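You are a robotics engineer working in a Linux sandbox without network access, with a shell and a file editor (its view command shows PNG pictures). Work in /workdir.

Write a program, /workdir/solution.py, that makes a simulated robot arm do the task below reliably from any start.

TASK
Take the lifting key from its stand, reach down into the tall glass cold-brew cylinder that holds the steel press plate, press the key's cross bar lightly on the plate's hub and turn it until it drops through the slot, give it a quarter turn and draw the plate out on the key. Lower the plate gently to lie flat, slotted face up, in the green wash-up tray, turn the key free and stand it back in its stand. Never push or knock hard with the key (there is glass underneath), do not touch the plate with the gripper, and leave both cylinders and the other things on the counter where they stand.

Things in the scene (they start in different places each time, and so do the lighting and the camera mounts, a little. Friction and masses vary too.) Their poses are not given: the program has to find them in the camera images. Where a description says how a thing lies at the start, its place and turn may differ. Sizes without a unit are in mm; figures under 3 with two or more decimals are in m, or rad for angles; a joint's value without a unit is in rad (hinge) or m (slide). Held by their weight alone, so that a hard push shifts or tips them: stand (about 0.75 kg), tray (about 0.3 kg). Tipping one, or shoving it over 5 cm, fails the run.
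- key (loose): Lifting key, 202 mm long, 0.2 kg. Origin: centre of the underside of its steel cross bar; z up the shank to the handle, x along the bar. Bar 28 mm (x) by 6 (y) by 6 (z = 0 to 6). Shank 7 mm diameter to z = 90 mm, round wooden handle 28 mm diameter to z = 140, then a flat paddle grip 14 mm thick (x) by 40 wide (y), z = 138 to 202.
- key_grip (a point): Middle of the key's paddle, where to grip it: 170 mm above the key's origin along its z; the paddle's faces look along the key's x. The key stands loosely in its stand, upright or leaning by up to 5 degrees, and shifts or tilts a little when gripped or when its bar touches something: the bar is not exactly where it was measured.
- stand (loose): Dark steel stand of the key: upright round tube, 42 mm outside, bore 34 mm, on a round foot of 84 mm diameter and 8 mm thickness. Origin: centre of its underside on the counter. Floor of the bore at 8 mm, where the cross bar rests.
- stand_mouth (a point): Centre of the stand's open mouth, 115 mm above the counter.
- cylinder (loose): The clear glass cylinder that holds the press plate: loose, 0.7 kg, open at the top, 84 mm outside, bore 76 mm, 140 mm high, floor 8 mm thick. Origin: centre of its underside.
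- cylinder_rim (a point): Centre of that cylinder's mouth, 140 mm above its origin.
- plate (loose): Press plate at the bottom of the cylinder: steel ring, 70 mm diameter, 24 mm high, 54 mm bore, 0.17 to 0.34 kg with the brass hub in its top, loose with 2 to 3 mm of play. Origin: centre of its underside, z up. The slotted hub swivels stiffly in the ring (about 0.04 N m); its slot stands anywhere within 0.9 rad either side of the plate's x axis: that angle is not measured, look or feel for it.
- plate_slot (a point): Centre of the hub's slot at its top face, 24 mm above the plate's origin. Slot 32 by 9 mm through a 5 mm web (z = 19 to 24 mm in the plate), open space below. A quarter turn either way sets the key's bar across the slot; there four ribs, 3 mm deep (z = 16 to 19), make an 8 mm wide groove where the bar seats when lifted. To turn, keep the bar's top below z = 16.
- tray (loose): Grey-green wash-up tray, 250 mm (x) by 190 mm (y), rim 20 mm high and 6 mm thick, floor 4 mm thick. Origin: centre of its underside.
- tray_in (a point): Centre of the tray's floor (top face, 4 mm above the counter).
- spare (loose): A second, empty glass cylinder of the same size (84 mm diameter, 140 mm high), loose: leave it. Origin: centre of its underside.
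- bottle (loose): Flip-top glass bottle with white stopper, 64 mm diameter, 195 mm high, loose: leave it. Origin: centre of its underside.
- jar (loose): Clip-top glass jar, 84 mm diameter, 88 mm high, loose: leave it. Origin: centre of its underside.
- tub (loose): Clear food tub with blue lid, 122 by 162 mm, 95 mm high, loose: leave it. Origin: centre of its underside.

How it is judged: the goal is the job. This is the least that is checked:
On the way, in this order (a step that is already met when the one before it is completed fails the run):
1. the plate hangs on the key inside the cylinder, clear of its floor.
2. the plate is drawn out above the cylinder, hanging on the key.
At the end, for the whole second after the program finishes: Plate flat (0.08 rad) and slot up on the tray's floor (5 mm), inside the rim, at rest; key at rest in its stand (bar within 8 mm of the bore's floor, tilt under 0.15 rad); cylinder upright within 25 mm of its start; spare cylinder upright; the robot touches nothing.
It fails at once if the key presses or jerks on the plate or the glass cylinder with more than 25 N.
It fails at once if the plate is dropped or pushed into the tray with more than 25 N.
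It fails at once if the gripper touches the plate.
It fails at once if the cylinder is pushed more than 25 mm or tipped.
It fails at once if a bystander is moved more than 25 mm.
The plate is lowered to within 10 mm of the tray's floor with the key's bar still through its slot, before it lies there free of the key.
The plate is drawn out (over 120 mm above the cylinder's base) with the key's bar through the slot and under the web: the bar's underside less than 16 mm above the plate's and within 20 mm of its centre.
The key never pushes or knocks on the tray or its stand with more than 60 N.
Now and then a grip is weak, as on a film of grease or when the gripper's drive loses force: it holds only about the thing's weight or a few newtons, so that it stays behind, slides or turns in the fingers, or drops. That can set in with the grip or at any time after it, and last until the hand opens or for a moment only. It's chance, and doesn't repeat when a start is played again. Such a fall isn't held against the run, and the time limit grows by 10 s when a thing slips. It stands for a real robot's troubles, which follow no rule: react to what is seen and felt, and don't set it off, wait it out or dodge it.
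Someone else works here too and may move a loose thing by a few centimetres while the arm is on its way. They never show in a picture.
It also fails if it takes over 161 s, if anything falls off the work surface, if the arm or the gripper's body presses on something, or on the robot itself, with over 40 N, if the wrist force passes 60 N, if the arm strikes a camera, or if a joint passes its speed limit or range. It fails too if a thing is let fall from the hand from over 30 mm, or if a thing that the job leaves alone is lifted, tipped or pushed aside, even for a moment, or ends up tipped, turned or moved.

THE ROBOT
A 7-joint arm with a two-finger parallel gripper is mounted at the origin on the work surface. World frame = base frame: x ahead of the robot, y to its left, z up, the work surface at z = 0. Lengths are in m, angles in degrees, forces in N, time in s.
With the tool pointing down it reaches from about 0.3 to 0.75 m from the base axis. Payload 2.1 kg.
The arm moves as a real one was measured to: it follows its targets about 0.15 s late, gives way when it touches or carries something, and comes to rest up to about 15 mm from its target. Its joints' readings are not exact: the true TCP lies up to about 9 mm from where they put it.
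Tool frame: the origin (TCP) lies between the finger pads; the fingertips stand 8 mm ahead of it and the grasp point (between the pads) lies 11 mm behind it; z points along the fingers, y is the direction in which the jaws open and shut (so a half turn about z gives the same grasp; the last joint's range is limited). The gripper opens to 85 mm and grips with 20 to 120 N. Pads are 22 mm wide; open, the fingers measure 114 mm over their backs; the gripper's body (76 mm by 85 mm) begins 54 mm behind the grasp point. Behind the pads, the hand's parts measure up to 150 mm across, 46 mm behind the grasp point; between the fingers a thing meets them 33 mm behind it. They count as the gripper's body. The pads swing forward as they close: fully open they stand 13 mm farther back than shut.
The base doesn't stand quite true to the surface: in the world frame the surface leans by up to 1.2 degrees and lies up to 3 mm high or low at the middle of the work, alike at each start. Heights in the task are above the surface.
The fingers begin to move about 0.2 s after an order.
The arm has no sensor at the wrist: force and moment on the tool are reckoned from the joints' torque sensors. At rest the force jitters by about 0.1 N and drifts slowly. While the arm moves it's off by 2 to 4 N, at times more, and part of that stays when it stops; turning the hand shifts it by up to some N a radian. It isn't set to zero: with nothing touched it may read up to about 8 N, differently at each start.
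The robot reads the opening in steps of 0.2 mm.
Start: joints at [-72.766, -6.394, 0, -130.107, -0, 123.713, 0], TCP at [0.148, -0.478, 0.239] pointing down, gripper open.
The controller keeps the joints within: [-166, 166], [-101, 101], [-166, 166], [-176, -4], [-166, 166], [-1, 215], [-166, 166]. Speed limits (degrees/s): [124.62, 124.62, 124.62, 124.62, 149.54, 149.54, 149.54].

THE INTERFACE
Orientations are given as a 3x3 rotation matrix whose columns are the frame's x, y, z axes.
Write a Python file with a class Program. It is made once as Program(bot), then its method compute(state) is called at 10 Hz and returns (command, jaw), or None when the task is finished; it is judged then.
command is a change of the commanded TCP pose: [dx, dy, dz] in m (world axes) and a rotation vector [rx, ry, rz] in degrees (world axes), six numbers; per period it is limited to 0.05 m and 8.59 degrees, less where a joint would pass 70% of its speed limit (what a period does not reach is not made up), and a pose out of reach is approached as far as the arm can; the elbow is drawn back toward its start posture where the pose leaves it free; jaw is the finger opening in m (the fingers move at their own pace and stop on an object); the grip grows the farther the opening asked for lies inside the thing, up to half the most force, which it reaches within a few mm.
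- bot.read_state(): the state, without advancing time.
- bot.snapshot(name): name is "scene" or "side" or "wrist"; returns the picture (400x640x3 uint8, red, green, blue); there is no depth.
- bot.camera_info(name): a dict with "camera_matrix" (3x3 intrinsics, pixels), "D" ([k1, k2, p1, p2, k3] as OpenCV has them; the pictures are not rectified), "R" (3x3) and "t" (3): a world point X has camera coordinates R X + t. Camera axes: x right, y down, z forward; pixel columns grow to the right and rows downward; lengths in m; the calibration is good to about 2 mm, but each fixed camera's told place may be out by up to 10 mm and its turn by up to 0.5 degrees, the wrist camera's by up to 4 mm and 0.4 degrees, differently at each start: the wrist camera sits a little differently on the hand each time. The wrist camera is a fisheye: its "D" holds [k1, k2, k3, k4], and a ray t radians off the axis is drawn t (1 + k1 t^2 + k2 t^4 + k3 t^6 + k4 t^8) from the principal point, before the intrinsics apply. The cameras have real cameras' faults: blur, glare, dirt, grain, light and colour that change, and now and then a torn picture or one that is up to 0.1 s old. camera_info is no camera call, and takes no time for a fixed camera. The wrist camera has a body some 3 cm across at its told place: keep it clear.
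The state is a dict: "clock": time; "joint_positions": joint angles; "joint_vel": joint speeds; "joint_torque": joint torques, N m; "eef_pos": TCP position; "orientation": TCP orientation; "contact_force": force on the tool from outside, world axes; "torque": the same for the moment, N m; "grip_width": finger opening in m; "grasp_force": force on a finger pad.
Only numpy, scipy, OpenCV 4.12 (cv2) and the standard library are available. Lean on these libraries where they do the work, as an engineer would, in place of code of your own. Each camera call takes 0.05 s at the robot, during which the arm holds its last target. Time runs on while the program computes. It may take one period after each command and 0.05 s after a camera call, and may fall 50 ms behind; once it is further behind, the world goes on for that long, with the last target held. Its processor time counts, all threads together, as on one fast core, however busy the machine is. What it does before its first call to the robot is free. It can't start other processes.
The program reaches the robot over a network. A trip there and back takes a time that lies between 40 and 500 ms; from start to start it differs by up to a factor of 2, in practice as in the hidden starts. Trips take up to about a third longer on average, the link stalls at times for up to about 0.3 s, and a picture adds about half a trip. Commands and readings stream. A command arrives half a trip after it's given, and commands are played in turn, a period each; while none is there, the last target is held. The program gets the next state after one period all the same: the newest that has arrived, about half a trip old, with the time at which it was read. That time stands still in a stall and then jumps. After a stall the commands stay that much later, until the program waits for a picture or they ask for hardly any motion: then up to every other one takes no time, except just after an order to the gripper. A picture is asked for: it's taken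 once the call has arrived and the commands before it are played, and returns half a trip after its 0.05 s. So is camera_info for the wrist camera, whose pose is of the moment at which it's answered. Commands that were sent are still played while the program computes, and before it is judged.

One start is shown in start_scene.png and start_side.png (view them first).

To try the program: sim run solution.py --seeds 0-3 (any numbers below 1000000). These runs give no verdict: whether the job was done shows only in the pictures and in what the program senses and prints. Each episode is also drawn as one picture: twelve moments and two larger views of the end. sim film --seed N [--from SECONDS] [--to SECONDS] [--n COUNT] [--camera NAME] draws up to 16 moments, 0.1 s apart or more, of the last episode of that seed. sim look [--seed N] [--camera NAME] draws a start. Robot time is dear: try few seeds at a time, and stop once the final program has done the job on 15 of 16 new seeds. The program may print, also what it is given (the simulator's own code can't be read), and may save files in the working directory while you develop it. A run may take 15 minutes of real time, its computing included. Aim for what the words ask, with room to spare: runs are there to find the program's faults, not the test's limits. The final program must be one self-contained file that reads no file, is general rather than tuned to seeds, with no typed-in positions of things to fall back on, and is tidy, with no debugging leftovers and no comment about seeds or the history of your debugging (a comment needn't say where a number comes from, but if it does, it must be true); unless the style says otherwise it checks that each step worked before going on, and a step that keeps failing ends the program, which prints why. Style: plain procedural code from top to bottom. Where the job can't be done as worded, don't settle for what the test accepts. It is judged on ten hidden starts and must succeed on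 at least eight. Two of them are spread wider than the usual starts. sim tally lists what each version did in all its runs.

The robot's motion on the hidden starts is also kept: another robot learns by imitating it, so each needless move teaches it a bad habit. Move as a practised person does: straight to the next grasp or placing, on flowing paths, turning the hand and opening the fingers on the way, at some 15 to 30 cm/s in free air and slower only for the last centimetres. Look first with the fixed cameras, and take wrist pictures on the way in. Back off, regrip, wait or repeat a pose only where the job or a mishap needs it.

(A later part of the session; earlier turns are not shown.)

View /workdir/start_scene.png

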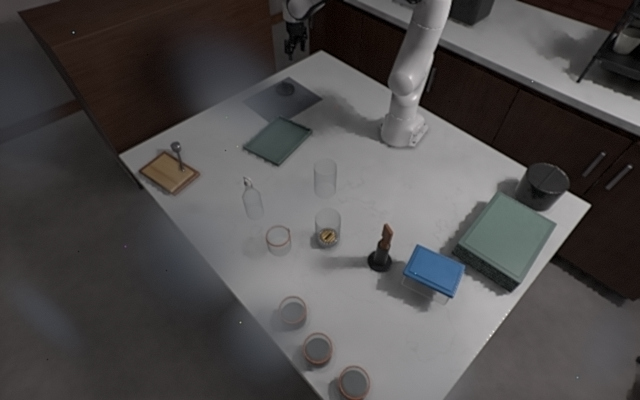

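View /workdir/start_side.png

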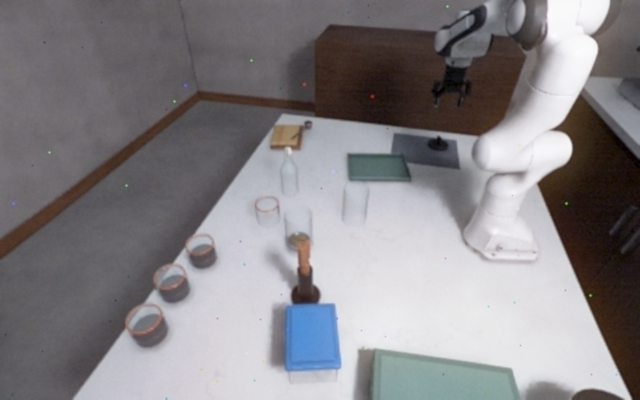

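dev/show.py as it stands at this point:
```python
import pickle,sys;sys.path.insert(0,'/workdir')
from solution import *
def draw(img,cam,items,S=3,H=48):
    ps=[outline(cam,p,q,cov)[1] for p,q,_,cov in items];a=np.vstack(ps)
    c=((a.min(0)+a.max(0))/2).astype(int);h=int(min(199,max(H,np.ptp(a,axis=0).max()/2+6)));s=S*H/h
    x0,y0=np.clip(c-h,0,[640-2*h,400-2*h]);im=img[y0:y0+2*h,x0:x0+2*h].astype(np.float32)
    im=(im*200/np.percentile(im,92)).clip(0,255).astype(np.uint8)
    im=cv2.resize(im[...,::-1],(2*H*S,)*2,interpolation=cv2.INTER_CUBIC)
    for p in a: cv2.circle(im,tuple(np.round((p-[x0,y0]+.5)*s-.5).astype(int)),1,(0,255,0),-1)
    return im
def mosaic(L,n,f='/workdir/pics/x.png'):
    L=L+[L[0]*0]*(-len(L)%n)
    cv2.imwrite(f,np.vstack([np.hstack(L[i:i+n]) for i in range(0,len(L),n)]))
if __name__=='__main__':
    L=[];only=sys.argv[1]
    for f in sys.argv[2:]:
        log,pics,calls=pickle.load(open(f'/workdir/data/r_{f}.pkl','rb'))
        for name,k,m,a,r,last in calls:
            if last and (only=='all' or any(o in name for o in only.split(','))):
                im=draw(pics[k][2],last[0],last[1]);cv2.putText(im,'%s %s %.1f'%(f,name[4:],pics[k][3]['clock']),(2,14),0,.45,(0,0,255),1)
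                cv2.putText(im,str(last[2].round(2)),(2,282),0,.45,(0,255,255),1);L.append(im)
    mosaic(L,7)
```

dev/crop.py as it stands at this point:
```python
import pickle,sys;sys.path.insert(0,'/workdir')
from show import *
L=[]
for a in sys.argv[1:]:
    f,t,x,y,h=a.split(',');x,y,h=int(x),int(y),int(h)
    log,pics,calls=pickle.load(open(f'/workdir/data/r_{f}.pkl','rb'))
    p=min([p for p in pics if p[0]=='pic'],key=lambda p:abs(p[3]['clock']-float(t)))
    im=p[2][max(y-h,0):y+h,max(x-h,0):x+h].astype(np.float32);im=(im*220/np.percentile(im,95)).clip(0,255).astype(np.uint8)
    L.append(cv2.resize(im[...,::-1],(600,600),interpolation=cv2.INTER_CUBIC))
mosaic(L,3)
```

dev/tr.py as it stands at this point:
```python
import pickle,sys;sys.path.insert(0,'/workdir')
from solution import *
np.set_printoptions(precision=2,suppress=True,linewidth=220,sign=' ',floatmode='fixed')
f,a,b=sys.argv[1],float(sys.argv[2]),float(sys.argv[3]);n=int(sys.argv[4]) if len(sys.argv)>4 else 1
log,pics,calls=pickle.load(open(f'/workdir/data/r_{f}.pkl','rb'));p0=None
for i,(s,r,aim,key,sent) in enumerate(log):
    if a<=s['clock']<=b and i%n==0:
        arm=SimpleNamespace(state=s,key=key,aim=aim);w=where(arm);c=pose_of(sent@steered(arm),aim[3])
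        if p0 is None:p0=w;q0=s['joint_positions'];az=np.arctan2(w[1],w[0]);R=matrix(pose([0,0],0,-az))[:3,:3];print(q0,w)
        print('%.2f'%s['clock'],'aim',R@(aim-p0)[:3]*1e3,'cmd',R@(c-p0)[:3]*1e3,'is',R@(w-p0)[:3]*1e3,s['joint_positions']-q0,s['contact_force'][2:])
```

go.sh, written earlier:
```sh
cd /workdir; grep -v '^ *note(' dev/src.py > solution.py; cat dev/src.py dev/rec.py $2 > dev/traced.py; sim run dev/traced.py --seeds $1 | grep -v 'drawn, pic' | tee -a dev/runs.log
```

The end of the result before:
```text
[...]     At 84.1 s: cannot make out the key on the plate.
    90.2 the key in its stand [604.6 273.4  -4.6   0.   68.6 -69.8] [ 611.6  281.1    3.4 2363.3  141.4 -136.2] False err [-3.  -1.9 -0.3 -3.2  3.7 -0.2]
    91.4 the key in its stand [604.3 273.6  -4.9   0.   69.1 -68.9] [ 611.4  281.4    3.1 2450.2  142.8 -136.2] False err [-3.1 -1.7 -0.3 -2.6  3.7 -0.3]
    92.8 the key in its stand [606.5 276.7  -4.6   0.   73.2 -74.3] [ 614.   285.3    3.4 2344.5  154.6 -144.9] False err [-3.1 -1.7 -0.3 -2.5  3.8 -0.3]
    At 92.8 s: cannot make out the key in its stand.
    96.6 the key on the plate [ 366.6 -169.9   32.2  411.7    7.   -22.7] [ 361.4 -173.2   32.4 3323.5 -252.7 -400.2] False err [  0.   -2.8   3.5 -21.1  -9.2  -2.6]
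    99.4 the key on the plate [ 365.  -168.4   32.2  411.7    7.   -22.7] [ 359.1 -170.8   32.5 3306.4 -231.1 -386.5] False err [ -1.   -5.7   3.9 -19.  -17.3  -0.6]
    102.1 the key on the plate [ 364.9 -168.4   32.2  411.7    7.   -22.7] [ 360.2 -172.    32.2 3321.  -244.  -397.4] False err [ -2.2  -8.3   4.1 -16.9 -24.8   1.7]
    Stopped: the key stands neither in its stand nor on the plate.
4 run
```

```bash
cd /workdir; python3 dev/show.py hub,tray,plate 26698; cp pics/x.png pics/y.png; python3 dev/crop.py 26698,14.5,290,235,75 26698,58.7,290,235,75 26698,65,290,235,75 26698,70.3,290,235,75 26698,58.7,300,200,190 26698,78.1,300,200,120; python3 dev/tr.py 26698 58.5 62.5 2
```

View /workdir/pics/y.png

View /workdir/pics/x.png

```text
[ -14.12  -25.00   -8.21 -151.23   -5.23  128.78  -36.74] [ 0.38 -0.15  0.06 -1.25 -0.01 -0.03]
58.98 aim [ 0.73 -0.93 -1.86] cmd [11.05 -1.64 -1.66] is [ 0.00  0.00  0.00] [ 0.00  0.00  0.00  0.00  0.00  0.00  0.00] [-2.05]
59.17 aim [  6.47  -8.27 -16.53] cmd [ 16.80  -9.05 -16.34] is [ 0.00  0.01  0.00] [ 0.00 -0.00  0.00  0.00  0.00 -0.00 -0.00] [-2.06]
59.33 aim [ 12.69 -16.21 -32.86] cmd [ 23.01 -16.99 -32.67] is [ 0.00  0.00  0.00] [ 0.00 -0.00  0.00  0.00 -0.00  0.00 -0.00] [-2.16]
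59.54 aim [ 13.56 -17.33 -39.89] cmd [ 23.88 -18.11 -39.70] is [ 0.01 -0.04  0.01] [-0.02 -0.00  0.02  0.00 -0.00 -0.00 -0.00] [-2.24]
59.73 aim [ 13.56 -17.33 -46.82] cmd [ 24.09 -18.04 -46.68] is [-0.09 -1.37 -2.34] [-0.27  0.41  0.13  0.00  0.00  0.25 -0.91] [-1.03]
59.93 aim [ 13.56 -17.33 -53.75] cmd [ 24.08 -18.20 -53.89] is [  4.11  -8.44 -15.76] [-1.19  2.86  0.13  0.00 -0.00  2.44 -2.55] [-1.82]
60.16 aim [ 13.56 -17.33 -60.68] cmd [ 25.18 -18.03 -61.25] is [ 10.35 -19.31 -37.17] [-2.55  6.73  0.13  0.00  0.00  6.01 -4.33] [-1.94]
60.35 aim [ 13.56 -17.33 -67.60] cmd [ 25.60 -16.79 -68.33] is [ 12.42 -21.02 -45.28] [-2.83  8.17  0.13  0.00  0.19  7.34 -4.87] [-2.75]
60.57 aim [ 13.56 -17.33 -74.53] cmd [ 24.70 -16.01 -75.34] is [ 13.79 -20.41 -49.46] [-2.97  8.85  0.24 -0.10  0.49  8.17 -4.98] [-1.75]
60.76 aim [ 13.56 -17.33 -76.63] cmd [ 24.18 -15.82 -77.49] is [ 14.90 -20.56 -54.68] [-3.44  9.54  0.65 -0.41  0.74  9.28 -4.98] [-0.52]
60.96 aim [ 13.56 -17.33 -76.63] cmd [ 24.18 -15.82 -77.49] is [ 15.70 -20.17 -61.56] [-3.92 10.46  1.15 -0.76  1.04 10.62 -4.98] [-0.15]
61.16 aim [ 13.56 -17.33 -76.63] cmd [ 24.18 -15.82 -77.49] is [ 18.60 -18.21 -63.51] [-4.25 10.89  1.67 -0.80  1.44 11.37 -4.98] [ 6.97]
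61.33 aim [ 13.56 -17.33 -76.63] cmd [ 24.18 -15.82 -77.49] is [ 20.37 -16.68 -65.16] [-4.52 11.10  2.09 -0.99  1.73 12.05 -4.98] [ 9.43]
61.58 aim [ 13.56 -17.33 -76.63] cmd [ 24.18 -15.82 -77.49] is [ 20.42 -16.79 -69.65] [-5.00 11.60  2.56 -1.34  1.91 12.99 -4.98] [ 9.07]
61.75 aim [ 17.25 -17.03 -71.87] cmd [ 13.82 -16.50 -76.92] is [ 20.43 -16.79 -69.73] [-5.28 11.62  2.86 -1.35  2.00 13.00 -4.98] [ 7.94]
61.97 aim [ 20.44 -16.77 -67.71] cmd [ 15.53 -16.12 -74.47] is [ 20.42 -16.81 -69.73] [-5.60 11.62  3.20 -1.35  2.11 13.01 -4.98] [ 8.03]
62.17 aim [ 20.44 -16.77 -67.56] cmd [ 14.78 -15.95 -74.36] is [ 20.42 -16.84 -69.73] [-5.89 11.62  3.51 -1.36  2.20 13.01 -4.98] [ 7.92]
62.37 aim [ 20.44 -16.77 -67.31] cmd [ 14.25 -15.81 -74.44] is [ 20.32 -16.89 -69.85] [-6.14 11.64  3.78 -1.36  2.27 13.01 -4.98] [ 8.61]
```

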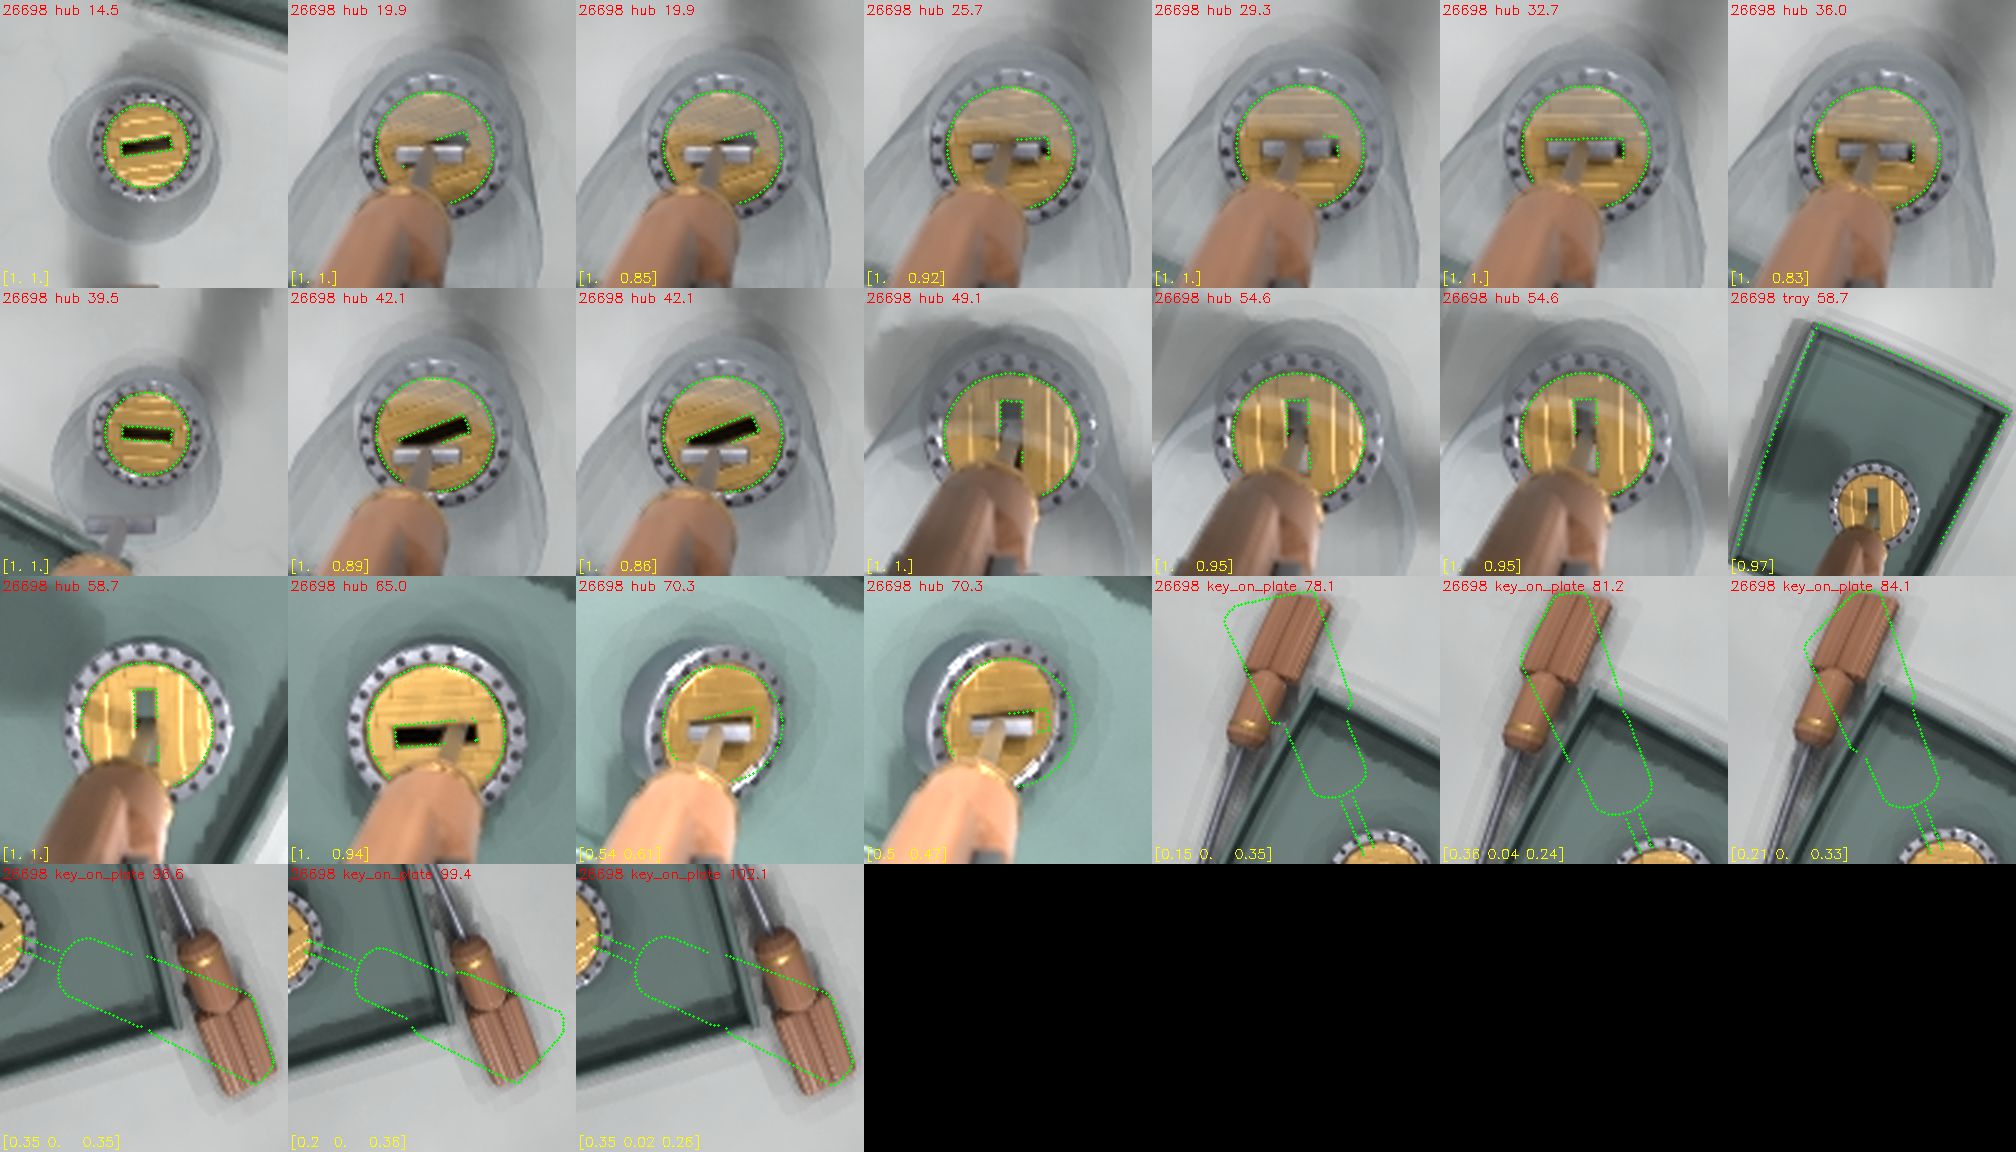

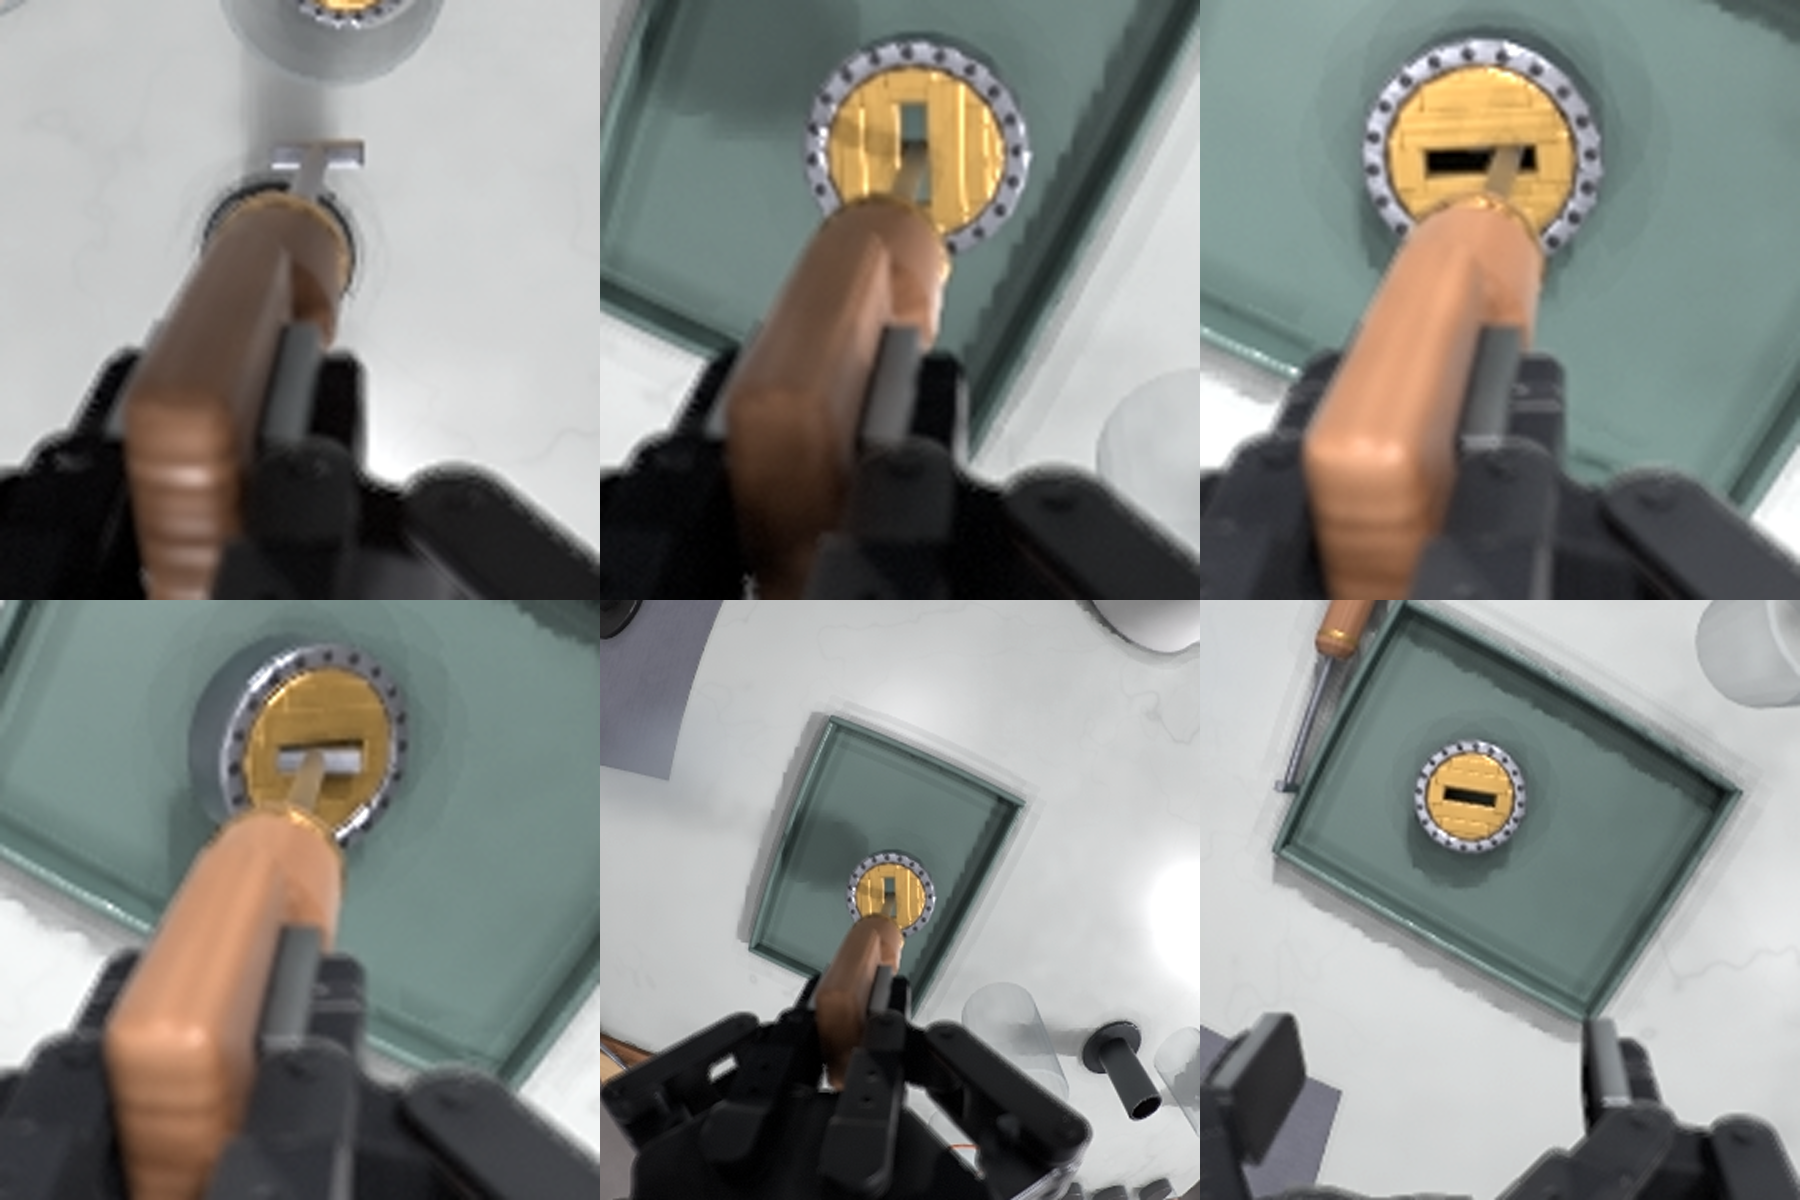

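```bash
cd /workdir && cat -n dev/src.py | sed -n 1,480p
```

```bash
cd /workdir && cat -n dev/src.py | sed -n 480,760p
```

```bash
cd /workdir && cat -n dev/src.py | sed -n 760,1100p; cat dev/go.sh dev/rec.py dev/re.txt; cat dev/show.py
```

```text
     1	"""Draw the press plate out of the cold-brew cylinder with the lifting key and lay it in the tray.
     2	
     3	A pose is six numbers: position, turn about z, lean about x and y (m, rad). Arm moves are given as
     4	poses of the key; with the hand empty, of a key imagined in the grip. Steps that move the arm are
     5	generators: they yield one command per period and are sent the next state.
     6	"""
     7	from types import SimpleNamespace
     8	
     9	import cv2
    10	import numpy as np
    11	from scipy.optimize import least_squares
    12	from scipy.spatial.transform import Rotation as Rot
    13	
    14	
    15	class Failed(Exception):
    16	    """A step keeps failing; the text says which."""
    17	
    18	
    19	class Mishap(Exception):
    20	    """A step went wrong; the job takes up again from how things stand."""
    21	
    22	
    23	class Unseen(Mishap):
    24	    """The wrist camera does not show what was looked for."""
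    25	
    26	
    27	# ---------------------------------------------------------------- geometry
    28	
    29	UP = np.array([0.0, 0.0, 1.0])
    30	QUARTER = np.pi / 2
    31	GRIP_HEIGHT = 0.178     # on the paddle; leaves room between its top and the palm
    32	CARRY_HEIGHT = 0.225    # of the bar; a hanging plate clears the bottle
    33	HUB_TOP = 0.024         # above the plate's underside
    34	HANG = 0.011            # the hub's top above the bar's underside when the plate hangs
    35	MOUTH = 0.115
    36	BORE_FLOOR = 0.008
    37	TRAY_FLOOR = 0.004
    38	PLATE_WEIGHT = (1.7, 3.3)    # N, least and most
    39	ASKEW = 0.35            # the bar lands this far turned from the slot
    40	# The key's frame in the tool's frame when it is gripped as planned.
    41	HAND = np.array([[0, 1, 0, 0], [1, 0, 0, 0], [0, 0, -1, GRIP_HEIGHT - 0.011], [0, 0, 0, 1.0]])
    42	
    43	
    44	def ring(radius, *heights):
    45	    a = np.linspace(0, 2 * np.pi, 48, endpoint=False)
    46	    return np.vstack([np.c_[radius * np.cos(a), radius * np.sin(a), np.full(len(a), z)] for z in heights])
    47	
    48	
    49	def block(dx, dy, *heights):
    50	    return np.array([[x * dx / 2, y * dy / 2, z] for x in (-1, 1) for y in (-1, 1) for z in heights])
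    51	
    52	
    53	# Convex parts as clouds of corner points.
    54	BAR = block(0.028, 0.006, 0, 0.006)
    55	SHANK = ring(0.0035, 0.006, 0.090)
    56	HANDLE = np.vstack([ring(0.015, 0.0945), ring(0.014, 0.140)])    # as its ferrule shows in pictures
    57	ROUNDING = np.vstack([ring(0.003 * np.cos(a), 0.003 * np.sin(a))[::6] for a in np.radians([-90, -45, 0, 45, 90])])
    58	PADDLE = (block(0.008, 0.034, 0.141, 0.199)[:, None] + ROUNDING).reshape(-1, 3)
    59	FOOT = ring(0.042, 0, BORE_FLOOR)
    60	TUBE = ring(0.021, BORE_FLOOR, MOUTH)
    61	HUB = ring(0.027, 0)
    62	SLOT = block(0.032, 0.009, 0)
    63	SLOT_LINES = np.array([[[x, y, 0] for x in range(-15, 16)] for y in (-8, -2, 2, 8)]) / 1000    # beside and in the slot
    64	TRAY = block(0.250, 0.190, 0, 0.020)
    65	NEAR_FINGER = block(0.030, 0.022, GRIP_HEIGHT - 0.019, 0.25) + [-0.022, 0, 0]
    66	GRIPPER = block(0.16, 0.06, GRIP_HEIGHT - 0.019, 0.26) + [0, 0.01, 0]
    67	
    68	
    69	def pose(xy, z, yaw=0.0, lean=(0.0, 0.0)):
    70	    return np.r_[xy[:2], z, yaw, lean]
    71	
    72	
    73	def matrix(p):
    74	    T = np.eye(4)
    75	    T[:3, :3] = cv2.Rodrigues(np.array([p[4], p[5], 0.0]))[0] @ cv2.Rodrigues(p[3] * UP)[0]
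    76	    T[:3, 3] = p[:3]
    77	    return T
    78	
    79	
    80	def nearest(angle, to, period=np.pi):
    81	    return to + (angle - to + period / 2) % period - period / 2
    82	
    83	
    84	def pose_of(T, near_yaw):
    85	    lean = Rot.align_vectors([T[:3, 2]], [UP])[0]
    86	    yaw = (lean.inv() * Rot.from_matrix(T[:3, :3])).as_rotvec()[2]
    87	    return np.r_[T[:3, 3], nearest(yaw, near_yaw, 2 * np.pi), lean.as_rotvec()[:2]]
    88	
    89	
    90	def place(points, p):
    91	    return points @ matrix(p)[:3, :3].T + p[:3]
    92	
    93	
    94	def twist(to, start):
    95	    return np.r_[to[:3, 3] - start[:3, 3], Rot.from_matrix(to[:3, :3] @ start[:3, :3].T).as_rotvec()]
    96	
    97	
    98	def above(p, height, yaw):
    99	    """The pose at this height on p's own axis."""
   100	    return np.r_[place(height * UP, p), yaw, p[4:]]
   101	
   102	
   103	def along(yaw):
   104	    return np.array([np.cos(yaw), np.sin(yaw)])
   105	
   106	
   107	def distance(a, b):
   108	    return np.linalg.norm(a[:2] - b[:2])
   109	
   110	
   111	# ---------------------------------------------------------------- pictures
   112	
   113	def project(cam, points):
   114	    """Pixels of points. Fixed cameras' pictures are undistorted beforehand."""
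   115	    p = points.reshape(-1, 3) @ cam["R"].T + cam["t"]
   116	    flat = p[:, :2] / np.maximum(p[:, 2:], 1e-3)
   117	    K = cam["camera_matrix"]
   118	    if len(cam["D"]) == 4 and len(flat):
   119	        pixels = cv2.fisheye.distortPoints(flat[None], K, cam["D"])
   120	    else:
   121	        pixels = flat * np.diag(K)[:2] + K[:2, 2]
   122	    return pixels.reshape(points.shape[:-1] + (2,))
   123	
   124	
   125	def sample(image, pixels):
   126	    return cv2.remap(image, pixels.astype(np.float32), None, cv2.INTER_LINEAR, borderMode=cv2.BORDER_REPLICATE)
   127	
   128	
   129	def level_grid(centre, half, cell):
   130	    n = round(half / cell)
   131	    return np.dstack([*np.mgrid[-n:n + 1, -n:n + 1] * cell, np.zeros((2 * n + 1,) * 2)]) + centre
   132	
   133	
   134	def develop(image, cam, counter):
   135	    """Colour maps of a picture, balanced so that the counter, seen at the given points, is white."""
   136	    image = image.astype(np.float32)
   137	    patch = sample(image, project(cam, counter)).reshape(-1, 3)
   138	    light = patch.sum(axis=1)
   139	    low, high = np.percentile(light, [60, 90])
   140	    image = image / np.maximum(np.median(patch[(light >= low) & (light <= high)], axis=0), 1)
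   141	    image = cv2.GaussianBlur(image, (0, 0), 0.6)
   142	    r, g, b = cv2.split(image)
   143	    grey, warm = (r + g + b) / 3, r - (g + b) / 2
   144	    r2, g2, b2 = cv2.split(cv2.GaussianBlur(image, (0, 0), 0.6) / (3 * grey + 0.15)[..., None])
   145	    red, yellow = r2 - g2, np.minimum(r2, g2) - b2
   146	
   147	    def ramp(value, low, high):
   148	        return np.clip((value - low) / (high - low), 0, 1)
   149	
   150	    return SimpleNamespace(
   151	        cam=cam, grey=grey, warm=warm, yellow=(r + g) / 2 - b, shade=-grey,
   152	        colour=cv2.merge([grey, 2 * warm]),
   153	        dark=ramp(np.maximum(np.maximum(r, g), b), 0.7, 0.4),
   154	        wood=ramp(red, 0.015, 0.07) * ramp(red - yellow, -0.06, -0.02),
   155	        brass=ramp(yellow, 0.005, 0.06) * ramp(red - yellow, 0.03, 0.0),
   156	        green=ramp(-red, 0.01, 0.04) * ramp(g2 - b2, -0.04, -0.01) * ramp(g, 0.85, 0.7))
   157	
   158	
   159	def hull(cam, part, p):
   160	    pixels = project(cam, place(part, p)).astype(np.float32)
   161	    order = cv2.convexHull(pixels, returnPoints=False)[:, 0]
   162	    return part[order], pixels[order]
   163	
   164	
   165	def outline(cam, part, p, covers):
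   166	    """Uncovered points of a part's silhouette (in its own frame), their pixels and outward normals."""
   167	    corners, pixels = (np.vstack([a, a[:1]]) for a in hull(cam, part, p))
   168	    run = np.r_[0, np.cumsum(np.linalg.norm(np.diff(pixels, axis=0), axis=1))]
   169	    at = np.arange(0.5, run[-1], max(1.5, run[-1] / 150))
   170	    points, ahead = (np.column_stack([np.interp(at + d, run, c) for c in corners.T]) for d in (0, 0.1))
   171	    pixels = project(cam, place(points, p))
   172	    heading = project(cam, place(ahead, p)) - pixels
   173	    normals = heading[:, ::-1] * [1, -1] / (np.linalg.norm(heading, axis=1, keepdims=True) + 1e-9)
   174	    free = np.all((pixels > 5) & (pixels < [635, 395]), axis=1)
   175	    for cover in covers:
   176	        shape = hull(cam, *cover)[1]
   177	        free &= [cv2.pointPolygonTest(shape, tuple(spot), True) < -1.5 for spot in pixels]
   178	    return points[free], pixels[free], normals[free]
   179	
   180	
   181	def find_edges(image, pixels, normals, reach):
   182	    """Where the map falls (a colour map: changes) most steeply along each normal, and a weight for it."""
   183	    if len(pixels) == 0:
   184	        return pixels, np.zeros(0)
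   185	    steps = np.arange(-reach - 1, reach + 1.01, 0.25)
   186	    spots = pixels[:, None] + steps[:, None] * normals[:, None]
   187	    profile = sum(sample(image, spots + k * normals[:, None, ::-1] * [1, -1]) for k in (-1, 0, 1)) / 3
   188	    fall, steps = profile[:, :-6] - profile[:, 6:], steps[3:-3]
   189	    fall = np.linalg.norm(fall, axis=2) if fall.ndim == 3 else fall
   190	    best = np.argmax(fall * np.exp(-0.5 * (steps / reach) ** 2), axis=1)
   191	    steepest = fall[np.arange(len(best)), best]
   192	    weight = np.maximum(fall - steepest[:, None] / 2, 0) * (np.abs(steps - steps[best][:, None]) <= 1.5)
   193	    shift = (weight * steps).sum(axis=1) / (weight.sum(axis=1) + 1e-9)
   194	    return pixels + shift[:, None] * normals, np.clip(steepest / (abs(np.percentile(steepest, 60)) + 0.02), 0, 1)
   195	
   196	
   197	def fit(cam, model, start, spread, reaches):
   198	    """Fit model(x), a list of (part, pose, map, covers), to the picture's edges.
   199	
   200	    spread is how far x may be expected from start. Returns x and each part's share of matching outline."""
   201	    start, spread = np.array(start, float), np.array(spread, float)
   202	    z = np.zeros(len(start))
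   203	    for reach in reaches:
   204	        found = []
   205	        for part, p, image, covers in model(start + z * spread):
   206	            points, pixels, normals = outline(cam, part, p, covers)
   207	            found.append((points, normals, *find_edges(image, pixels, normals, reach)))
   208	        weights = np.concatenate([f[3] for f in found])
   209	
   210	        def misses(z):
   211	            return [((project(cam, place(points, item[1])) - edges) * normals).sum(axis=1)
   212	                    for item, (points, normals, edges, _) in zip(model(start + z * spread), found)]
   213	
   214	        def cost(z):
   215	            miss = np.concatenate(misses(z)) / (reach / 4)
   216	            return np.r_[np.sign(miss) * np.sqrt(np.log1p(miss ** 2)) * weights * reach / 4, z]
   217	
   218	        z = least_squares(cost, z, max_nfev=4, xtol=1e-2).x
   219	    shares = [np.sum((np.abs(m) < 1) & (f[3] > 0.3)) / max(len(m), 1) for m, f in zip(misses(z), found)]
   220	    return start + z * spread, np.array(shares)
   221	
   222	
   223	def search(cam, tint, parts, start, radius, yaws):
   224	    """Slide the parts' silhouette level over a tint map. Returns the best pose and its score for each yaw."""
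   225	    middle = place(parts[0], start).mean(axis=0)
   226	    cell = np.linalg.norm(cam["R"] @ middle + cam["t"]) / cam["camera_matrix"][0, 0]
   227	    cloud = np.vstack(parts)
   228	    half = np.hypot(*cloud[:, :2].T).max() + 0.8 * np.ptp(cloud[:, 2]) + 5 * cell
   229	    view = sample(tint, project(cam, level_grid(middle, half + radius, cell)))
   230	    lookup = project(cam, level_grid(middle, half, cell))
   231	    poses, scores = [], []
   232	    for yaw in yaws:
   233	        trial = pose(start, start[2], yaw, start[4:])
   234	        mask = np.zeros(tint.shape, np.uint8)
   235	        for part in parts:
   236	            cv2.fillConvexPoly(mask, np.round(hull(cam, part, trial)[1] * 16).astype(np.int32), 255, shift=4)
   237	        shape = sample(mask, lookup).astype(np.float32) / 255
   238	        match = cv2.matchTemplate(view, 2 * shape - cv2.dilate(shape, np.ones((9, 9))), cv2.TM_CCORR)
   239	        _, score, _, (j, i) = cv2.minMaxLoc(match)
   240	        trial[:2] += (np.array([i, j]) - (np.array(match.shape) - 1) / 2) * cell
   241	        poses.append(trial)
   242	        scores.append(score / max(shape.sum(), 1))
   243	    return poses, np.array(scores)
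   244	
   245	
   246	def best_match(*args):
   247	    poses, scores = search(*args)
   248	    return poses[np.argmax(scores)], scores.max()
   249	
   250	
   251	def contrast(cam, items, poses, gap):
   252	    """For each pose, how sharply the maps change across the items' outlines."""
   253	    poses = np.array(poses)
   254	    turns = (Rot.from_rotvec(np.c_[poses[:, 4:], 0 * poses[:, 3]]) * Rot.from_rotvec(poses[:, 3:4] * UP)).as_matrix()
   255	    total = np.zeros(len(poses))
   256	    for part, p, image, covers in items:
   257	        points, _, normals = outline(cam, part, p, covers)
   258	        if len(points):
   259	            pixels = project(cam, points @ turns.transpose(0, 2, 1) + poses[:, None, :3])
   260	            fall = sample(image, pixels - gap * normals) - sample(image, pixels + gap * normals)
   261	            total += (np.sqrt(np.linalg.norm(fall, axis=2)) if fall.ndim == 3 else fall).sum(axis=1)
   262	    return total
   263	
   264	
   265	# ---------------------------------------------------------------- finding things
   266	
   267	CELL = 0.005
   268	WORK = level_grid([0.25, 0, 0], 0.65, CELL)[110:]
   269	REACHED = (np.hypot(WORK[..., 0], WORK[..., 1]) > 0.28) & (np.hypot(WORK[..., 0], WORK[..., 1]) < 0.8)
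   270	HALF_TURN = np.arange(18) * np.pi / 18
   271	
   272	
   273	def disc_mean(plan, radius):
   274	    kernel = cv2.getStructuringElement(cv2.MORPH_ELLIPSE, (2 * round(radius / CELL) + 1,) * 2)
   275	    return cv2.filter2D(plan, -1, kernel / kernel.sum())
   276	
   277	
   278	def blobs(view, tint, height, radius):
   279	    """Plan of the counter: how much a disc at this height stands out in the tint map."""
   280	    plan = sample(tint, project(view.cam, WORK + height * UP))
   281	    return np.maximum(disc_mean(plan, radius) - disc_mean(plan, 2 * radius), 0)
   282	
   283	
   284	def peak(plan):
   285	    at = np.unravel_index(np.argmax(plan * REACHED), plan.shape)
   286	    return WORK[at], plan[at]
   287	
   288	
   289	def fixed_views(bot):
   290	    views = []
   291	    for name in ("scene", "side"):
   292	        cam = bot.camera_info(name)
   293	        image = cv2.undistort(cv2.medianBlur(bot.snapshot(name), 3), cam["camera_matrix"], cam["D"])
   294	        views.append(develop(image, cam, level_grid([0.45, 0.05, 0], 0.3, 0.015)))
   295	    return views
   296	
   297	
   298	def see_site(views):
   299	    """Rough poses of the stand (with the key's yaw), the hub and the tray from the fixed cameras."""
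   300	    stand, stand_score = peak(sum(disc_mean(np.sqrt(blobs(v, v.dark, BORE_FLOOR, 0.04) * blobs(v, v.wood, 0.165, 0.025)),
   301	                                            0.01) for v in views))
   302	    plates = sum(disc_mean(np.sqrt(blobs(v, v.brass, 0.032, 0.025) * blobs(v, 1 - v.grey, 0.025, 0.035)), 0.01)
   303	                 for v in views)
   304	    plates *= np.linalg.norm(WORK - stand, axis=2) > 0.07
   305	    hub, hub_score = peak(plates)
   306	    runner_up, _ = peak(plates * (np.linalg.norm(WORK - hub, axis=2) > 0.09))
   307	    key_yaws = sum(search(v.cam, v.wood, [PADDLE], pose(stand, BORE_FLOOR), 0.03, HALF_TURN)[1] for v in views)
   308	    green = sum(sample(v.green, project(v.cam, WORK + 0.012 * UP)) for v in views) / len(views)
   309	    tray, tray_score = None, -np.inf
   310	    for yaw in HALF_TURN:
   311	        kernel = np.zeros((81, 81), np.float32)
   312	        for grown, value in ((1.22, -1.5), (1, 1)):
   313	            corners = place(TRAY * grown, pose([0, 0], 0, yaw))[:, 1::-1] / CELL + 40
   314	            cv2.fillConvexPoly(kernel, cv2.convexHull(np.round(corners).astype(np.int32)), value)
   315	        spot, score = peak(cv2.filter2D(green, -1, kernel / np.sum(kernel > 0), borderType=cv2.BORDER_REPLICATE))
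   316	        if score > tray_score:
   317	            tray, tray_score = pose(spot, 0, yaw), score
   318	    site = SimpleNamespace(stand=pose(stand, 0), key_yaw=HALF_TURN[np.argmax(key_yaws)], tray=tray,
   319	                           hub=pose(hub, BORE_FLOOR + HUB_TOP), hubs=np.array([hub[:2], hub[:2], runner_up[:2]]))
   320	    return site, np.array([stand_score, hub_score, tray_score])
   321	
   322	
   323	def stand_model(view, stand, covers):
   324	    return [(FOOT, stand, view.shade, [(TUBE, stand)] + covers), (TUBE, stand, view.shade, [(FOOT, stand)] + covers)]
   325	
   326	
   327	def see_key_in_stand(view, guess):
   328	    """Poses of the stand and of the key in it, and whether they match the picture."""
   329	    def poses(x):
   330	        """x: the stand's position and lean, the key's yaw and lean, its offset in the stand's mouth."""
   331	        stand, key = np.r_[x[:3], 0, x[3:5]], np.r_[x[:3] + BORE_FLOOR * UP, x[5:8]]
   332	        key[:2] += x[8:] + (matrix(stand) - matrix(key))[:2, 2] * (MOUTH - BORE_FLOOR)
   333	        return stand, key
   334	
   335	    def model(x):
   336	        stand, key = poses(x)
   337	        return [(PADDLE, key, view.warm, [(showing, key)]), (showing, key, view.warm, [(PADDLE, key)]),
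   338	                *stand_model(view, stand, [(PADDLE, key)])]
   339	
   340	    showing = ring(0.014, MOUTH - BORE_FLOOR, 0.140)
   341	    key, score = best_match(view.cam, view.wood, [PADDLE], pose(guess, guess[2] + BORE_FLOOR), 0.08, HALF_TURN)
   342	    stand, _ = best_match(view.cam, np.maximum(view.dark, view.wood), [FOOT, TUBE], pose(key, guess[2]), 0.025, [0])
   343	    lean = np.array([stand[1] - key[1], key[0] - stand[0]]) / 0.17
   344	    x, shares = fit(view.cam, model, np.r_[stand[:3], lean / 2, key[3], lean, 0, 0],
   345	                    [0.01, 0.01, 0.008, 0.015, 0.015, 0.3, 0.03, 0.03, 0.001, 0.001], (6, 4, 3, 2))
   346	    return *poses(x), score > 0.3 and shares[0] > 0.45 and shares[2] > 0.5
   347	
   348	
   349	def see_key_on_plate(view, hub):
   350	    """Poses of the hub and of a key left leaning on it or through its slot, and whether the key matches the picture."""
   351	    def model(key):
   352	        return [(PADDLE, key, view.warm, [(HANDLE, key)] + view.covers), (HANDLE, key, view.warm, [(PADDLE, key)] + view.covers),
   353	                (SHANK, key, view.colour, [(HANDLE, key), (PADDLE, key), (ring(0.005, 0, HUB_TOP), key)])]
   354	
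   355	    hub = pose(best_match(view.cam, view.brass, [HUB], hub, 0.06, [hub[3]])[0], hub[2], hub[3], hub[4:])
   356	    found = []
   357	    for foot in (hub[:3], hub[:3] - HUB_TOP * UP):
   358	        key = pose(foot, foot[2])
   359	        for radius in (0.14, 0.03, 0.015):
   360	            key, score = best_match(view.cam, view.wood, [PADDLE, HANDLE], key, radius, HALF_TURN)
   361	            middle = place(0.17 * UP, key)
   362	            ray = middle + view.cam["R"].T @ view.cam["t"]
   363	            spots = middle + np.linspace(-0.03, 0.12, 76)[:, None] * ray / np.linalg.norm(ray)
   364	            spot = spots[np.argmax(np.linalg.norm(spots - foot, axis=1) < 0.17)]
   365	            key = pose(foot, foot[2], key[3], Rot.align_vectors([spot - foot], [UP])[0].as_rotvec()[:2])
   366	        key, shares = fit(view.cam, model, key, [0.006, 0.006, 0.002, 0.3, 0.1, 0.1], (7, 5, 3, 2))
   367	        found.append((shares.mean(), key, score > 0.3 and shares[0] > 0.5))
   368	    return hub, *max(found, key=lambda f: f[0])[1:]
   369	
   370	
   371	def see_empty_stand(view, guess):
   372	    def model(x):
   373	        return stand_model(view, np.r_[x[:3], 0, x[3:]], view.covers)
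   374	
   375	    stand, score = best_match(view.cam, view.dark, [FOOT, TUBE], pose(guess, guess[2]), 0.08, [0])
   376	    x, _ = fit(view.cam, lambda x: model(x)[:1], np.r_[stand[:3], 0, 0], [0.01, 0.01, 0.002, 0.001, 0.001], (5, 3))
   377	    leans = [np.r_[x[:3], 0, u, v] for u in np.linspace(-0.05, 0.05, 21) for v in np.linspace(-0.05, 0.05, 21)]
   378	    x[3:] = leans[np.argmax(contrast(view.cam, model(x)[1:], leans, 1))][4:]
   379	    x, shares = fit(view.cam, model, x, [0.01, 0.01, 0.002, 0.02, 0.02], (3, 2))
   380	    return np.r_[x[:3], 0, x[3:]], score > 0.15 and min(shares) > 0.5
   381	
   382	
   383	def see_hub(view, guess, radius, height_spread=0.0001, yaw_range=0.25):
   384	    """Pose of the slot's centre (x along the slot), and whether it matches the picture."""
   385	    def model(x):
   386	        return [(HUB, np.r_[x, guess[4:]], view.yellow, view.covers), (SLOT, np.r_[x, guess[4:]], -view.yellow, view.covers)]
   387	
   388	    hub, score = best_match(view.cam, view.brass, [HUB], pose(guess, guess[2]), radius, [guess[3]])
   389	    x, _ = fit(view.cam, lambda x: model(x)[:1], hub[:4], [0.005, 0.005, height_spread, 1], (4, 2))
   390	    turns = [pose(x, x[2], yaw) for yaw in guess[3] + np.arange(-yaw_range, yaw_range, 0.04)]
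   391	    x[3] = max(turns, key=lambda p: sample(view.yellow, project(view.cam, place(SLOT_LINES, p))).sum(axis=1) @ [1, -1, -1, 1])[3]
   392	    x, shares = fit(view.cam, model, x, [0.005, 0.005, height_spread, 0.2], (2, 2))
   393	    return np.r_[x, guess[4:]], score > 0.1 and shares[0] > 0.7 and shares[1] > 0.55
   394	
   395	
   396	def see_tray(view, guess):
   397	    tray, score = best_match(view.cam, view.green, [TRAY], guess, 0.07, guess[3] + np.linspace(-0.3, 0.3, 7))
   398	    x, shares = fit(view.cam, lambda x: [(TRAY, np.r_[x, 0, 0], view.shade, view.covers)], tray[:4],
   399	                    [0.02, 0.02, 0.01, 0.2], (5, 4, 3, 2))
   400	    return np.r_[x, 0, 0], score > 0.2 and shares[0] > 0.4
   401	
   402	
   403	def held_model(view, key, with_bar):
   404	    finger = (NEAR_FINGER, np.zeros(6))
   405	    items = [(HANDLE, key, view.colour, [(PADDLE, key), finger]), (PADDLE, key, view.warm, [(HANDLE, key), finger])]
   406	    if with_bar:
   407	        items += [(SHANK, key, view.colour, [(HANDLE, key), (BAR, key)]), (BAR, key, view.colour, [(SHANK, key)])]
   408	    return items
   409	
   410	
   411	def see_key_in_hand(view, last, with_bar, slides, swings):
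   412	    """The key's pose in the hand's frame, searched among slides along it and swings of its handle; and its match."""
   413	    def key(x):
   414	        """x: the top of the shank, and the bar's level offset from there."""
   415	        axis = np.r_[-x[3:], np.sqrt(0.09 ** 2 - min(x[3:] @ x[3:], 0.005))] / 0.09
   416	        return np.r_[x[:3] - 0.09 * axis, 0, np.array([-axis[1], axis[0]]) / np.sinc(np.arccos(axis[2]) / np.pi)]
   417	
   418	    def best(tries, items, gap):
   419	        return tries[np.argmax(contrast(view.hand_cam, items, [key(x) for x in tries], gap))]
   420	
   421	    top = place(0.09 * UP, last)
   422	    start = np.r_[top, 0, last[1] - top[1]]
   423	    found = []
   424	    for slide in slides:
   425	        x = start + [0, 0, slide, 0, 0]
   426	        items = held_model(view, key(x), False)
   427	        x = best([x + [u, v, 0, 0, v * k] for u in np.arange(-5, 6) / 1000 for v in swings for k in (0, 1)],
   428	                 [(part, p, image, covers) for part, p, _, covers in items for image in (view.warm, view.wood / 4)], 2)
   429	        x, _ = fit(view.hand_cam, lambda x: held_model(view, key(x), False), x, [0.003, 0.003, 0.001, 0.0001, 0.004], (4, 3))
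   430	        if with_bar:
   431	            x = best([x + [0, 0, 0, u, v] for u in np.arange(-4, 5) / 2000 for v in np.arange(-16, 17) / 2000],
   432	                     held_model(view, key(x), True)[2:], 1)
   433	        x, shares = fit(view.hand_cam, lambda x: held_model(view, key(x), with_bar), x,
   434	                        [0.003, 0.003, 0.0005, 0.001, 0.002], (3, 2, 2))
   435	        found.append((key(x), shares.mean()))
   436	    return max(found, key=lambda f: f[1])
   437	
   438	
   439	def see_key_unmoved(view, key):
   440	    """Whether the handle and the paddle still show where the key's pose in the hand puts them."""
   441	    x, shares = fit(view.hand_cam, lambda x: held_model(view, key + np.r_[x, 0, 0, 0, 0], False), [0, 0], [0.003, 0.003], (3, 2))
   442	    return np.linalg.norm(x) < 0.0017 and shares[0] > 0.52 and shares[1] > 0.33
   443	
   444	
   445	# ---------------------------------------------------------------- the arm
   446	
   447	# Modified DH figures (a, d, alpha); the stiffness and joint friction are a fit to the arm's measured response.
   448	LINKS = [(0, 0.333, 0), (0, 0, -90), (0, 0.316, 90), (0.0825, 0, 90), (-0.0825, 0.384, -90), (0, 0, 90), (0.088, 0, 90)]
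   449	JOINT_STIFFNESS = np.diag([40.0, 30, 50, 26, 36, 26, 10])
   450	TOOL_STIFFNESS = np.diag([500.0, 500, 500, 7.7, 7.7, 7.7])
   451	FRICTION = np.array([0.0, 0.86, 0.0, 0.61, 0.0, 1.04, 0.25])
   452	# The hand's true tilt differs from the joints' reading by this; measured from wrist pictures taken at two heights.
   453	TILT_ERROR = Rot.from_rotvec([0.015, 0.018, 0]).as_matrix()
   454	FAST = 0.28
   455	OPEN = 0.075
   456	TRIM_LIMIT = np.array([0.010, 0.010, 0.006, 0.04])
   457	
   458	
   459	def tool(state):
   460	    T = np.eye(4)
   461	    T[:3, :3], T[:3, 3] = TILT_ERROR @ state["orientation"], state["eef_pos"]
   462	    return T
   463	
   464	
   465	def start_arm(bot):
   466	    asked = bot.read_state()["clock"]
   467	    lens = bot.camera_info("wrist")
   468	    state = bot.read_state()
   469	    mount = np.eye(4)
   470	    mount[:3, :3], mount[:3, 3] = lens["R"] @ state["orientation"], lens["R"] @ state["eef_pos"] + lens["t"]
   471	    return SimpleNamespace(
   472	        bot=bot, state=state, trip=state["clock"] - asked, lens=lens, mount=mount @ HAND,
   473	        sent=tool(state), aim=pose_of(tool(state) @ HAND, -np.pi), jaw=OPEN, holding=False, weak=False, measured=False, key=np.zeros(6),
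   474	        calm=state["contact_force"][2],
   475	        drag=np.zeros(7), load=np.zeros(7), trim=np.zeros(4), past=[], heard=0.0)
   476	
   477	
   478	def steered(arm):
   479	    """The steered frame in the tool's frame: at the bar, and ignoring a small lean of the key in the fingers."""
   480	    lean = arm.key[4] - np.clip(arm.key[4], -0.025, 0.025)
```

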